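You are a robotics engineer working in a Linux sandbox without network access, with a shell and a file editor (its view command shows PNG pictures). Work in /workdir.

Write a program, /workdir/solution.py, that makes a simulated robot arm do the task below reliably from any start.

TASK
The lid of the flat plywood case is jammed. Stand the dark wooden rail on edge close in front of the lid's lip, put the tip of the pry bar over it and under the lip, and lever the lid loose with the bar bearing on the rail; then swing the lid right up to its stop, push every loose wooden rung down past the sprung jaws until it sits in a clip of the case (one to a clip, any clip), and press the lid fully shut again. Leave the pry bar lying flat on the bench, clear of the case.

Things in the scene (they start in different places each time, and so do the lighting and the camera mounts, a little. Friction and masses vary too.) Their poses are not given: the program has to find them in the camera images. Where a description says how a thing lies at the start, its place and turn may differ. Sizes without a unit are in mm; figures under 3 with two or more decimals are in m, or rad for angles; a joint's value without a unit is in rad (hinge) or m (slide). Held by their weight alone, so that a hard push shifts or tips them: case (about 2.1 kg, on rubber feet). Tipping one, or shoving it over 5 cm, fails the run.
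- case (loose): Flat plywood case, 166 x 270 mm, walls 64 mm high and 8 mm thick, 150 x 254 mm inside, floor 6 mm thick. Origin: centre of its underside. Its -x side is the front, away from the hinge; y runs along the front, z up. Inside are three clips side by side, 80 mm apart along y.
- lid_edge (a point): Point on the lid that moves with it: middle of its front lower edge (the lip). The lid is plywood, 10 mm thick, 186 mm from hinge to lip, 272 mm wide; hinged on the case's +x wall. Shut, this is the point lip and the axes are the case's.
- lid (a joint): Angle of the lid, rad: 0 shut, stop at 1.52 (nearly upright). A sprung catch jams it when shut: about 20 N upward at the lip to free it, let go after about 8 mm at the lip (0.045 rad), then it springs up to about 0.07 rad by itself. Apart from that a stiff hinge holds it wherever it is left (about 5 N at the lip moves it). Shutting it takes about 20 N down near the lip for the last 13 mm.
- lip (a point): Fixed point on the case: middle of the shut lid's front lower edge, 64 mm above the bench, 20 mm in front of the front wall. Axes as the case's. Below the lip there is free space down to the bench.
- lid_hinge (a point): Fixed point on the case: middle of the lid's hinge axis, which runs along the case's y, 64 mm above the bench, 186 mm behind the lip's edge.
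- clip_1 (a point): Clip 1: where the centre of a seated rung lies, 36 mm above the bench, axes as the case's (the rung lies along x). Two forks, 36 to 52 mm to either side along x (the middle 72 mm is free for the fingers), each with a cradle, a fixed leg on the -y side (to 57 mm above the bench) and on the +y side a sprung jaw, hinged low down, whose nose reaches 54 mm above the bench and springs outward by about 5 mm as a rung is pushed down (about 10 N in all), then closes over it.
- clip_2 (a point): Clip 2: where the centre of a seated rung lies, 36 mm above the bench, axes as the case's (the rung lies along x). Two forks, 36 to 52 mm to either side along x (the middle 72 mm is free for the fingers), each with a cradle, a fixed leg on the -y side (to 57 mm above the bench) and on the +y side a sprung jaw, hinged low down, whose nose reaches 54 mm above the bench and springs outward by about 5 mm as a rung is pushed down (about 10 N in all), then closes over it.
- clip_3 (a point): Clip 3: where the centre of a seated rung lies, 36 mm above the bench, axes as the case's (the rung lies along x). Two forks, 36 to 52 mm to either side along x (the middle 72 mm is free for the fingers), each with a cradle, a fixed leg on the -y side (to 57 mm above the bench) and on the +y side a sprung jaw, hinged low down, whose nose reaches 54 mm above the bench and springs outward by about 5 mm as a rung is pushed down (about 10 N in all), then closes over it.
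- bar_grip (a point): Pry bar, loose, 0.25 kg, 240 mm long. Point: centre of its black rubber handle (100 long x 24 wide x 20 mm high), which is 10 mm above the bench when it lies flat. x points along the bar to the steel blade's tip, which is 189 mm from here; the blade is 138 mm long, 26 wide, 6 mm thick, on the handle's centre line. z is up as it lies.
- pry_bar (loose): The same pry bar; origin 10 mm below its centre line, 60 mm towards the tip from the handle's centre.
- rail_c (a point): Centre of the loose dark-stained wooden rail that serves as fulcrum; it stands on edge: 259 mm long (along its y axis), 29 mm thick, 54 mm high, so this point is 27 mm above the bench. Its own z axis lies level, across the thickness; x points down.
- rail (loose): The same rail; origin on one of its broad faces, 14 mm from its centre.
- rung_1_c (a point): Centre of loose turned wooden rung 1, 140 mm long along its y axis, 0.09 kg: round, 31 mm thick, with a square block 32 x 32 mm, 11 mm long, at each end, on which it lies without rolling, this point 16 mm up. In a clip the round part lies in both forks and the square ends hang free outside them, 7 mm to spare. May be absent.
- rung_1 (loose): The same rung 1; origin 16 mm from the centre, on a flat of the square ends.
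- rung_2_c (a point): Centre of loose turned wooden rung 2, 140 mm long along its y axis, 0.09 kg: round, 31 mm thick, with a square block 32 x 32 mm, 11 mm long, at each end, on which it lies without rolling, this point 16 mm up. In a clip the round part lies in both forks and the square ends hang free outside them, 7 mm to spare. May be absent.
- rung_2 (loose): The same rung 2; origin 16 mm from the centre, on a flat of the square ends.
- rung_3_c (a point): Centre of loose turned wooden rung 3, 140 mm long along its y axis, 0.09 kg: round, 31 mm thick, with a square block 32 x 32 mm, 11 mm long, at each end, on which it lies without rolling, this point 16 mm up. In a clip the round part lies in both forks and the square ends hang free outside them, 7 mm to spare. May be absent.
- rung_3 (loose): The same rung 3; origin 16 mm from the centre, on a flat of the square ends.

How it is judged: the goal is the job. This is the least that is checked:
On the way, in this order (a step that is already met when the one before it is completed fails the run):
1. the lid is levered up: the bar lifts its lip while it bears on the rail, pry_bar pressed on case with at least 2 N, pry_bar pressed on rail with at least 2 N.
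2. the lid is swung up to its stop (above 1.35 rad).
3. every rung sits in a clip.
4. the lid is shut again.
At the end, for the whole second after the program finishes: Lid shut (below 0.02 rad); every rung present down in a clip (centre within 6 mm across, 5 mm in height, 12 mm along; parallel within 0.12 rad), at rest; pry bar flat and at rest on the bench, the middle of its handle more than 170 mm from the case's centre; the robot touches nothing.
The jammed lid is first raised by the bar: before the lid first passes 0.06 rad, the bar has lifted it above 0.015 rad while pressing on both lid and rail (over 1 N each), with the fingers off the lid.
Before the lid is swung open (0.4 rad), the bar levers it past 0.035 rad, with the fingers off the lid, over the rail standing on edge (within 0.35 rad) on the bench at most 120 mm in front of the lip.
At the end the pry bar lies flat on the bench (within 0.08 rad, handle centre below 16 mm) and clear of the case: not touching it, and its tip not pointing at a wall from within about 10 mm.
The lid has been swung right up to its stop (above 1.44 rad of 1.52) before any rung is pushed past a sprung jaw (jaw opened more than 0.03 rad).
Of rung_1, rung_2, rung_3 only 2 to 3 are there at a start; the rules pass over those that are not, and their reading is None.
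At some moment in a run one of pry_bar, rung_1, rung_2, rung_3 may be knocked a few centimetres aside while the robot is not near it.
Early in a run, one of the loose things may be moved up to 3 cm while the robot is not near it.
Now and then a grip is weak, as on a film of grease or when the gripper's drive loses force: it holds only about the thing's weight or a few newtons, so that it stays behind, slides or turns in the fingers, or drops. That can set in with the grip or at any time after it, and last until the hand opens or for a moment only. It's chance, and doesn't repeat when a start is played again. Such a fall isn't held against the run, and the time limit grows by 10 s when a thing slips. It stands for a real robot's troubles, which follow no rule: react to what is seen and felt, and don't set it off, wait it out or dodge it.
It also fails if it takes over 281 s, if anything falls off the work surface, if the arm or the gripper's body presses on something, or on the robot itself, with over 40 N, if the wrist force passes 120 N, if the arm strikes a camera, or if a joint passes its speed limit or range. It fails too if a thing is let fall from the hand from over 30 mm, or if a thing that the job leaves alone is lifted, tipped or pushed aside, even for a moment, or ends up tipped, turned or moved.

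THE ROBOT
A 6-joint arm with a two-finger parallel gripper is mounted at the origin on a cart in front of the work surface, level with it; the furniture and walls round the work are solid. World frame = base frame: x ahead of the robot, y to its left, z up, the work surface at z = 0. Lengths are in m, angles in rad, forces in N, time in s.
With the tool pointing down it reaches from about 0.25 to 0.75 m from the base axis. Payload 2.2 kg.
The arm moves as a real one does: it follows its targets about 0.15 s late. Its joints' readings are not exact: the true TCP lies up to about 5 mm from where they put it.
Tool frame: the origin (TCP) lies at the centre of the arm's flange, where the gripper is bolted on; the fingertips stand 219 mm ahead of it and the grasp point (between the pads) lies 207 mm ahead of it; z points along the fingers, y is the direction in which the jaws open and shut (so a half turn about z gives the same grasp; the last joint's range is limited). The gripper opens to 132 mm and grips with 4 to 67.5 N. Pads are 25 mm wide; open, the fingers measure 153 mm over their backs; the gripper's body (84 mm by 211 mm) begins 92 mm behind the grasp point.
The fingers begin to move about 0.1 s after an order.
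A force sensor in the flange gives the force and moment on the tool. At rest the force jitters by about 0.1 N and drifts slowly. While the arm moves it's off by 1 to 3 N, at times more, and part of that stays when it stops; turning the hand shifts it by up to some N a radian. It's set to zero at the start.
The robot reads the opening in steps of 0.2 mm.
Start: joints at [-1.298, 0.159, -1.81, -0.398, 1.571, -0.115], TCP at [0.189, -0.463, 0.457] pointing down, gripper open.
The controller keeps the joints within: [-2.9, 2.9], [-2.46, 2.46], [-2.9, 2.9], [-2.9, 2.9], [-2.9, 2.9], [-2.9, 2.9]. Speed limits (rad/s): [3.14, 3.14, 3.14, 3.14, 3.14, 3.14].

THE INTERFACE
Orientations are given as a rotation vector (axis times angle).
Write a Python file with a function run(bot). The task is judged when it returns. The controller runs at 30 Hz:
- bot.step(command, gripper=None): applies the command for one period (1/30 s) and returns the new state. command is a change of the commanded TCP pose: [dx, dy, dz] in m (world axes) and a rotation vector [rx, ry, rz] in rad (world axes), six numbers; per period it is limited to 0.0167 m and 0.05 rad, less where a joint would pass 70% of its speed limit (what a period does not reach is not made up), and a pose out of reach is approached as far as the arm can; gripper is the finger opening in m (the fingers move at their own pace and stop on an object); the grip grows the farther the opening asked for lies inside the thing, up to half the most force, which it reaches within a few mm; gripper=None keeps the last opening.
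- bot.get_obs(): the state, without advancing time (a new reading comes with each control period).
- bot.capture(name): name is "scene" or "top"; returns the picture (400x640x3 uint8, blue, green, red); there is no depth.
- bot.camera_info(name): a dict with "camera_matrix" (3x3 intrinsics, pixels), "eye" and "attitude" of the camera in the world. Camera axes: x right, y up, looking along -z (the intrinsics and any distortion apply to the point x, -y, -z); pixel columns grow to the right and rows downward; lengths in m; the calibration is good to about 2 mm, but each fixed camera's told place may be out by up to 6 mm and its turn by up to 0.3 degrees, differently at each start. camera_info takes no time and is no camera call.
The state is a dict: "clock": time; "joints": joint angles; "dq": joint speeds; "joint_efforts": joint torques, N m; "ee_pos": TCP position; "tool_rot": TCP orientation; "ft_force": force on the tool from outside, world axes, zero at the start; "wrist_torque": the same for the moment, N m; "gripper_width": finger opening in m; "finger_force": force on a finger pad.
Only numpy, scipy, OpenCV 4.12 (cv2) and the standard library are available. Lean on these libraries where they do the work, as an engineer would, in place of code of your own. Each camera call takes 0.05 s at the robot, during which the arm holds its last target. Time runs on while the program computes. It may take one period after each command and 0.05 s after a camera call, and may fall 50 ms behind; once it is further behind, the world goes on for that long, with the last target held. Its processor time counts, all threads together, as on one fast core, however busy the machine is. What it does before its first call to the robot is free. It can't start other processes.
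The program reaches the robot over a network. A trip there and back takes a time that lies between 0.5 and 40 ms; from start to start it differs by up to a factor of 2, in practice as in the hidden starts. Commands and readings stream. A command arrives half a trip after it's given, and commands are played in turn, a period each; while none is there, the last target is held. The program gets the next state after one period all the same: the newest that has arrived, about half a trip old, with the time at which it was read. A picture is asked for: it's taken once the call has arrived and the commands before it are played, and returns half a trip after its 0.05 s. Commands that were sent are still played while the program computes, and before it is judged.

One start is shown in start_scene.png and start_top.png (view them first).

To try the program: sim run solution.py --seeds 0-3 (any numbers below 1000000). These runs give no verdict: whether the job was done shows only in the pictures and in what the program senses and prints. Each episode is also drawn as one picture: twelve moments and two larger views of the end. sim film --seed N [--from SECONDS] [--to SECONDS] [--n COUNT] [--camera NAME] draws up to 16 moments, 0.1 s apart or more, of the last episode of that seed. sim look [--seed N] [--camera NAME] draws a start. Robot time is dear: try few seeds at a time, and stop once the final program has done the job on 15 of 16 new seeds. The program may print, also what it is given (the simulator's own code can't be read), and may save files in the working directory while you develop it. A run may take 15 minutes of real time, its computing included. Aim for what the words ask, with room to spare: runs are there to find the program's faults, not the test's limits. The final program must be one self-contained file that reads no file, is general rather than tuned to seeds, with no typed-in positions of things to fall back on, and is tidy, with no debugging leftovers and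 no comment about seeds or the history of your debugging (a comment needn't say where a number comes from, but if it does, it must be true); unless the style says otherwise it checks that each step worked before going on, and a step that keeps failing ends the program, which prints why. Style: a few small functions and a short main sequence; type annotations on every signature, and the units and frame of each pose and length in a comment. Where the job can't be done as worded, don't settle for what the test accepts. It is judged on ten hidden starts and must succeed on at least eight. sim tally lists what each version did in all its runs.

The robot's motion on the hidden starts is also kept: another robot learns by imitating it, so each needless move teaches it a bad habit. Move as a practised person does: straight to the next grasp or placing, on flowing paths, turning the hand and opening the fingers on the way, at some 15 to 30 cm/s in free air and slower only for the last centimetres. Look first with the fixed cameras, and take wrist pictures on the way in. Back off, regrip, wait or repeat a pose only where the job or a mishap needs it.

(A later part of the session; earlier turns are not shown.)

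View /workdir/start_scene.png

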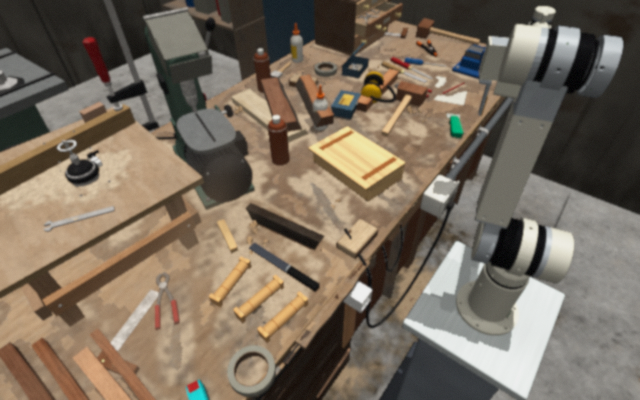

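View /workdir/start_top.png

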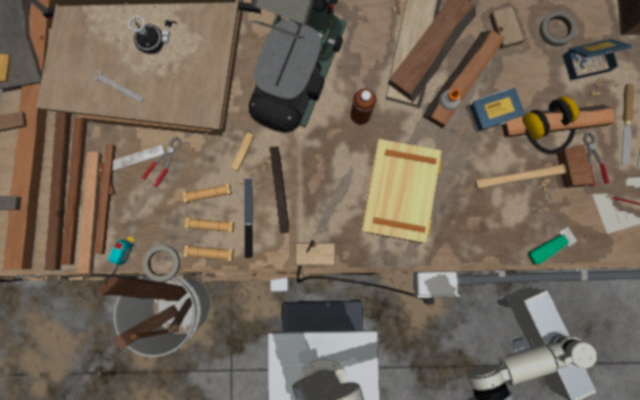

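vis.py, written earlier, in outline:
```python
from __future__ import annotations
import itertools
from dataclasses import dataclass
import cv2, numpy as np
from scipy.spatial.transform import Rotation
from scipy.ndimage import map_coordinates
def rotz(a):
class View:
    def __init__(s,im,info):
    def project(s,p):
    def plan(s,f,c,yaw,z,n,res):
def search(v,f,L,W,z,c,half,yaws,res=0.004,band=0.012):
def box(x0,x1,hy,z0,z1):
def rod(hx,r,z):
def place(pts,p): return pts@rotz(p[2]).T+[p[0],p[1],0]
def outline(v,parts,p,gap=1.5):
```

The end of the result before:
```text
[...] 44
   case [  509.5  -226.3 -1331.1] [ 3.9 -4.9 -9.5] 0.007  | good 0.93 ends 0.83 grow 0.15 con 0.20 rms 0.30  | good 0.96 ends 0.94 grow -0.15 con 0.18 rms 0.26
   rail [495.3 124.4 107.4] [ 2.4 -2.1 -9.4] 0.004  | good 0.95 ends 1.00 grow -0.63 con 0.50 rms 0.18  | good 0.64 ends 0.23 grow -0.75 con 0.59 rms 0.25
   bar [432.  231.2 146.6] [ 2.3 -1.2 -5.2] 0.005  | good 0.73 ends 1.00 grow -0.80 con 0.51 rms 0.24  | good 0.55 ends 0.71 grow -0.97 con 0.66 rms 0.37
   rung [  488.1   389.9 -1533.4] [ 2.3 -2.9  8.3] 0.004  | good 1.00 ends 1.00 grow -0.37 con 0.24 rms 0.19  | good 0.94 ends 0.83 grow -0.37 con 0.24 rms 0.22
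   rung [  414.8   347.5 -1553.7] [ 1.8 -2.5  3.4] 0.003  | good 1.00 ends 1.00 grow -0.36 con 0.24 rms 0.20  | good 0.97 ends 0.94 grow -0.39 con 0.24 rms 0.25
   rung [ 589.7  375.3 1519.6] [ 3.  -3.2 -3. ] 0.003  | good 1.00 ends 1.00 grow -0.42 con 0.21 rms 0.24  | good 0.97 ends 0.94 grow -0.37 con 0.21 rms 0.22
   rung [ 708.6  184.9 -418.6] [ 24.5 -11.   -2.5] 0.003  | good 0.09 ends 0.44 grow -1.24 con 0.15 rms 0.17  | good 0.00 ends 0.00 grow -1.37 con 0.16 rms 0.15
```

```bash
cd /workdir; mkdir -p logs; cat > rec.py <<'E'
import pickle,time,os,traceback
class Rec:
    def __init__(s,bot): s.b=bot; s.st=[]; s.im=[]; s.notes=[]
    def step(s,c,gripper=None):
        o=s.b.step(c,gripper=gripper); s.st.append(dict(o,cmd=list(c),g=gripper)); return o
    def get_obs(s): return s.b.get_obs()
    def camera_info(s,n): return s.b.camera_info(n)
    def capture(s,n):
        im=s.b.capture(n); s.im.append(dict(name=n,im=im,info=s.b.camera_info(n),obs=s.b.get_obs(),k=len(s.st))); return im
    def save(s):
        h="%.3f"%time.time(); print('LOG',h,flush=True)
        pickle.dump(dict(st=s.st,im=s.im,notes=s.notes),open('/workdir/logs/g_%s.pkl'%h,'wb'))
def wrap(fn,bot):
    r=Rec(bot)
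    try: fn(r)
    except Exception: print(traceback.format_exc())
    r.save()
E
cat > go.sh <<'E'
#!/bin/bash
cd /workdir; sim run $1 --seeds $2 > run.log; python3 - <<'P'
import re,os
t=open('run.log').read()
for b in re.split(r'(?m)^(?=seed \d+:)',t):
    m=re.match(r'seed (\d+):.*?LOG (\d{10}\.\d{3})',b,re.S)
    if m: os.rename('logs/g_%s.pkl'%m[2],'logs/r%s.pkl'%m[1])
print(t)
P
E
chmod +x go.sh
cat > mot.py <<'E'
from vis import *
DT=1/30
def frame(p): return Rotation.from_euler('xyz',[np.pi,p[4],p[3]])
def flange(p): return p[:3]-frame(p).apply([0,0,.207])
class Arm:
    def __init__(s,bot):
        s.bot=bot; s.o=bot.get_obs(); s.pose=s.measured(); s.g=None
        s.tcp=np.array(s.o['ee_pos']); s.rot=Rotation.from_rotvec(s.o['tool_rot'])
    def measured(s):
        r=Rotation.from_rotvec(s.o['tool_rot']); e=r.as_euler('xyz')
        return np.r_[s.o['ee_pos']+r.apply([0,0,.207]),e[2],e[1]]
    def step(s,p):
        t,r=flange(p),frame(p)
        s.o=s.bot.step(np.r_[t-s.tcp,(r*s.rot.inv()).as_rotvec()],gripper=s.g)
        s.tcp,s.rot,s.pose=t,r,np.array(p)
    def path(s,legs,blend=.35):
        pts=[s.pose];ts=[0]
        for p,v in legs:
            p=np.array(p,float);q=pts[-1]
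            ts.append(ts[-1]+max(np.linalg.norm(p[:3]-q[:3])/v,np.linalg.norm(flange(p)-flange(q))/.35,np.linalg.norm(p[3:]-q[3:])/1.2,1e-3));pts.append(p)
        w=np.hanning(int(blend/DT)+2)[1:-1];w/=w.sum()
        t=np.arange(-len(w)+1,ts[-1]/DT+len(w)+1)*DT
        return np.stack([np.convolve(np.interp(t,ts,c),w,'valid') for c in np.array(pts).T],1)[1:]
    def move(s,legs,stop=None):
        for p in s.path(legs):
            s.step(p)
            if stop and stop(): return True
        return False
    def wait(s,t):
        for _ in range(round(t/DT)): s.step(s.pose)
    @property
    def F(s): return np.array(s.o['ft_force'])
E
cat > e1.py <<'E'
import sys; sys.path.insert(0,'/workdir')
from mot import *
import rec
np.set_printoptions(precision=4,suppress=True,linewidth=200)
def look(bot): return [View(bot.capture(n),bot.camera_info(n)) for n in ('top','scene')]
def main(bot):
    v,u=look(bot)
    c=np.array([0.53,0.05]);half=np.array([0.22,0.47]);yaws=np.radians(np.arange(-90,90,5))
    case=search(v,'yellow',.272,.186,.074,c,half,yaws,.008,.02)[0,:3]; case[2]-=np.pi/2; case[:2]+=rotz(case[2])[:2,0]*.01
    b=search(v,'grey',.239,.025,.015,c,half,yaws)[0,:3]
    rail=[q for q in search(v,'dark',.259,.029,.054,c,half,yaws) if np.linalg.norm(q[:2]-b[:2])>.03][0][:3]
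    b[:2]-=rotz(b[2])[:2,0]*.0695
    both=lambda f,m,p:(fit(v,f,m,p)[0]+fit(u,f,m,fit(v,f,m,p)[0])[0])/2
    case=both('yellow',CASE,case);b=both('grey',BAR,b);rail=both('dark',RAIL,rail)
    print(case,b,rail)
    a=Arm(bot); N=lambda m:print(m,len(bot.st),a.o['clock'],a.pose,a.measured()-a.pose,a.F,a.o['gripper_width'],a.o['finger_force'])
    C=lambda x,y,z,h=0,t=0:np.r_[place(np.array([x,y,z]),case),case[2]+h,t]
    up=lambda p,z:np.r_[p[:2],z,p[3:]]
    g=np.r_[rail[:2],.036,rail[2],0]; a.g=.065
    a.move([(up(g,.11),.28),(g,.12)]); a.wait(.2); N('at rail')
    a.g=.015; a.wait(.7); N('grip'); look(bot)
    q=C(-.103-.032-.0145,.02,.036,np.pi/2)
    a.move([(up(g,.08),.15),(up(q,.08),.2),(up(q,.045),.1)]); a.wait(.2); f0=a.F; N('above')
    a.move([(up(q,.028),.015)],lambda:a.F[2]-f0[2]>5); N('touch'); a.wait(.4); N('touch2')
    a.g=.06; a.wait(.5); look(bot)
    g=np.r_[place(np.array([.025,0,.017]),b),b[2],0]
    a.move([(up(q,.10),.15),(up(g,.10),.25),(up(g,.03),.1)]); a.wait(.2); f0=a.F; look(bot)
    a.move([(up(g,.004),.015)],lambda:a.F[2]-f0[2]>4); N('bench'); a.wait(.4); N('bench2')
    zb=a.measured()[2]
    a.move([(up(g,zb+.003),.05)]); a.g=.01; a.wait(.7); N('bar grip'); look(bot)
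    dz=zb+.003-.010   # hand z minus bar centre line
    L=.164
    p=C(-.103-.012-L,0,.057+dz)
    a.move([(up(g,.11),.15),(up(p,.11),.25),(up(p,p[2]+.012),.1)]); a.wait(.3); f0=a.F; N('over rail'); look(bot)
    a.move([(up(p,p[2]-.015),.012)],lambda:a.F[2]-f0[2]>1.5); N('on rail'); a.wait(.3); N('on rail2')
    zr=a.measured()[2]
    p=up(p,zr+.001); a.move([(p,.03)]); a.wait(.2); f0=a.F
    ex=np.r_[rotz(case[2])[:,0],0,0]
    a.move([(p+ex*.045,.02)],lambda:(f0-a.F)@ex[:3]>3); N('wall'); a.wait(.3); N('wall2')
    p=np.r_[a.measured()[:3],p[3:]]-ex*.004; a.move([(p,.03)]); look(bot)
    piv=C(-.103-.032-.029,0,.054); r=(piv-p)@ex; hz=.003+dz
    print('arm',r)
    for t in np.arange(0,.26,.003):
        w=p.copy(); w+=ex*(r-r*np.cos(t)-hz*np.sin(t)); w[2]+=-r*np.sin(t)+hz*(np.cos(t)-1)-.001*min(t/.02,1); w[4]=-t
        a.step(w)
        if a.F[2]-f0[2]>45: break
    N('levered'); a.wait(.4); look(bot)
def run(bot): rec.wrap(main,bot)
E
./go.sh e1.py 0
```

```text
seed 0: ran (28.83 s, 0.14 s of it while the program computed)
  peaks (forces smoothed over 0.04 s; joint_speed as a share of its limit): {'wrist_N': 42.23, 'joint_speed': 0.31}
  printed:
    [ 0.551  -0.2431 -1.8156] [ 0.4822  0.2135 -0.2879] [0.5442 0.0997 0.0115]
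    at rail 108 3.8833 [0.5442 0.0997 0.036  0.0115 0.    ] [ 0.0014 -0.0001  0.0025 -0.0006 -0.0049] [-6.6841 -3.2266  0.0177] 0.064988 0.0
    grip 129 4.5833 [0.5442 0.0997 0.036  0.0115 0.    ] [ 0.0007  0.      0.0012  0.0001 -0.0031] [-7.896  -2.6715  3.367 ] 0.027874 33.74152600765228
    above 197 7.0083 [ 0.6067 -0.1029  0.045  -0.2448  0.    ] [ 0.001  -0.0002  0.0015  0.0004 -0.0032] [-6.1121 -1.2173 -1.9408] 0.027874 33.742892146110535
    touch 225 7.9417 [ 0.6067 -0.1029  0.0333 -0.2448  0.    ] [ 0.0008 -0.0003  0.0038  0.     -0.0036] [-7.0426 -0.8835  3.4479] 0.027874 33.74113976955414
    touch2 237 8.3417 [ 0.6067 -0.1029  0.0333 -0.2448  0.    ] [ 0.0024 -0.0006  0.0037  0.     -0.0094] [-9.5293 -0.3806 13.1765] 0.027874 33.74276161193848
    bench 396 13.9417 [ 0.5062  0.2064  0.0053 -0.2879  0.    ] [ 0.0005 -0.0002  0.0034 -0.0001 -0.0024] [-13.1789  -2.2939  11.3926] 0.06006 5.695501104892173
    bench2 408 14.3417 [ 0.5062  0.2064  0.0053 -0.2879  0.    ] [ 0.0006 -0.0001  0.0032 -0.0009 -0.0055] [-28.3785  -5.677   36.1263] 0.06006 17.91109305107966
    bar grip 443 15.5083 [ 0.5062  0.2064  0.0115 -0.2879  0.    ] [-0.0009 -0.0002 -0.      0.0005 -0.0002] [-6.3141 -1.5792 -3.7376] 0.023716 33.74547779560089
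    over rail 532 18.625 [ 0.6187  0.0276  0.0705 -1.8156  0.    ] [ 0.0003 -0.0003  0.0016  0.0003 -0.0015] [ 3.0178 -1.3057 -3.0023] 0.023716 33.745683431625366
    on rail 605 21.2083 [ 0.6187  0.0276  0.0437 -1.8156  0.    ] [-0.0001 -0.0004  0.0023  0.     -0.0021] [ 3.1814 -1.4075 -1.164 ] 0.023716 33.7501859664917
    on rail2 614 21.5083 [ 0.6187  0.0276  0.0437 -1.8156  0.    ] [-0.0002 -0.0004  0.0009 -0.     -0.0022] [ 2.9485 -0.8231 -1.7261] 0.023716 33.75035583972931
    wall 662 23.1083 [ 0.6146  0.0111  0.0456 -1.8156  0.    ] [ 0.0004  0.0031  0.0007  0.0001 -0.0016] [ 4.387   3.2107 -3.4219] 0.023716 33.75011622905731
    wall2 671 23.4083 [ 0.6146  0.0111  0.0456 -1.8156  0.    ] [-0.0002  0.0007  0.0009  0.001  -0.001 ] [ 3.9764  3.0545 -3.3334] 0.023716 33.75025749206543
    arm 0.10259398724740083
    levered 773 26.9667 [ 0.6148  0.0135  0.0191 -1.8156 -0.258 ] [0.0009 0.0007 0.0038 0.0008 0.0138] [-1.1572  0.1111  5.4498] 0.023716 33.74614655971527
    LOG 1799218128.189
seed 0 drawn, picture: /workdir/pics/film_51_0.png
1 run
```

View /workdir/pics/film_51_0.png

```bash
cd /workdir; cat > plot.py <<'E'
import sys,pickle,cv2,numpy as np
from scipy.spatial.transform import Rotation as R
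def rd(s): return pickle.load(open(f'logs/r{s}.pkl','rb'))
def arr(d):
    st=d['st']; A={k:np.array([o[k] for o in st]) for k in ('clock','ee_pos','tool_rot','ft_force','wrist_torque','gripper_width','finger_force','joints','cmd','joint_efforts')}
    r=R.from_rotvec(A['tool_rot']); A['gp']=A['ee_pos']+r.apply([0,0,.207]); A['eul']=r.as_euler('xyz'); return A
def plot(t,rows,fn):
    W,H=1500,200; out=[]
    for name,Y in rows:
        Y=np.array(Y).reshape(len(t),-1); im=np.full((H,W,3),255,np.uint8); lo,hi=Y.min(),Y.max()+1e-9
        X=(t-t[0])/(t[-1]-t[0])*(W-70)+60
        for v in np.linspace(lo,hi,5):
            y=int(H-10-(v-lo)/(hi-lo)*(H-25)); cv2.line(im,(60,y),(W,y),(220,220,220)); cv2.putText(im,'%.3g'%v,(0,y),0,.4,(0,0,0))
        for v in np.arange(np.ceil(t[0]),t[-1],max(1,int((t[-1]-t[0])/30))):
            x=int(np.interp(v,t,X)); cv2.line(im,(x,0),(x,H),(220,220,220)); cv2.putText(im,'%d'%v,(x,H-1),0,.35,(0,0,0))
        for k in range(Y.shape[1]):
            cv2.polylines(im,[np.c_[X,H-10-(Y[:,k]-lo)/(hi-lo)*(H-25)].astype(np.int32)],False,[(0,0,220),(0,150,0),(220,0,0),(0,150,200),(200,0,200),(0,0,0)][k],1,cv2.LINE_AA)
        cv2.putText(im,name,(70,12),0,.5,(0,0,0)); out.append(im)
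    cv2.imwrite(fn,np.vstack(out))
if __name__=='__main__':
    A=arr(rd(sys.argv[1])); t=A['clock']; m=(t>=float(sys.argv[2]))&(t<=float(sys.argv[3])) if len(sys.argv)>2 else t>0
    plot(t[m],[('F',A['ft_force'][m]),('M',A['wrist_torque'][m]),('xy',A['gp'][m,:2]),('z',A['gp'][m,2]),('pitch,yaw',A['eul'][m,1:]),('w',A['gripper_width'][m]),('ff',A['finger_force'][m])],'pics/p.png')
E
python3 plot.py 0; python3 - <<'E'
from plot import *
d=rd(0); ims=d['im'][2:]
T=[cv2.resize(i['im'][70:330,170:470],None,fx=1.75,fy=1.75,interpolation=cv2.INTER_CUBIC) for i in ims if i['name']=='top']
S=[cv2.resize(i['im'][60:320,190:490],None,fx=1.75,fy=1.75,interpolation=cv2.INTER_CUBIC) for i in ims if i['name']=='scene']
k=[0,1,3]
cv2.imwrite('pics/a.png',np.vstack([np.hstack([T[i] for i in k]),np.hstack([S[i] for i in k]),np.hstack(T[4:7]),np.hstack(S[4:7])]))
E
```

View /workdir/pics/p.png

View /workdir/pics/a.png

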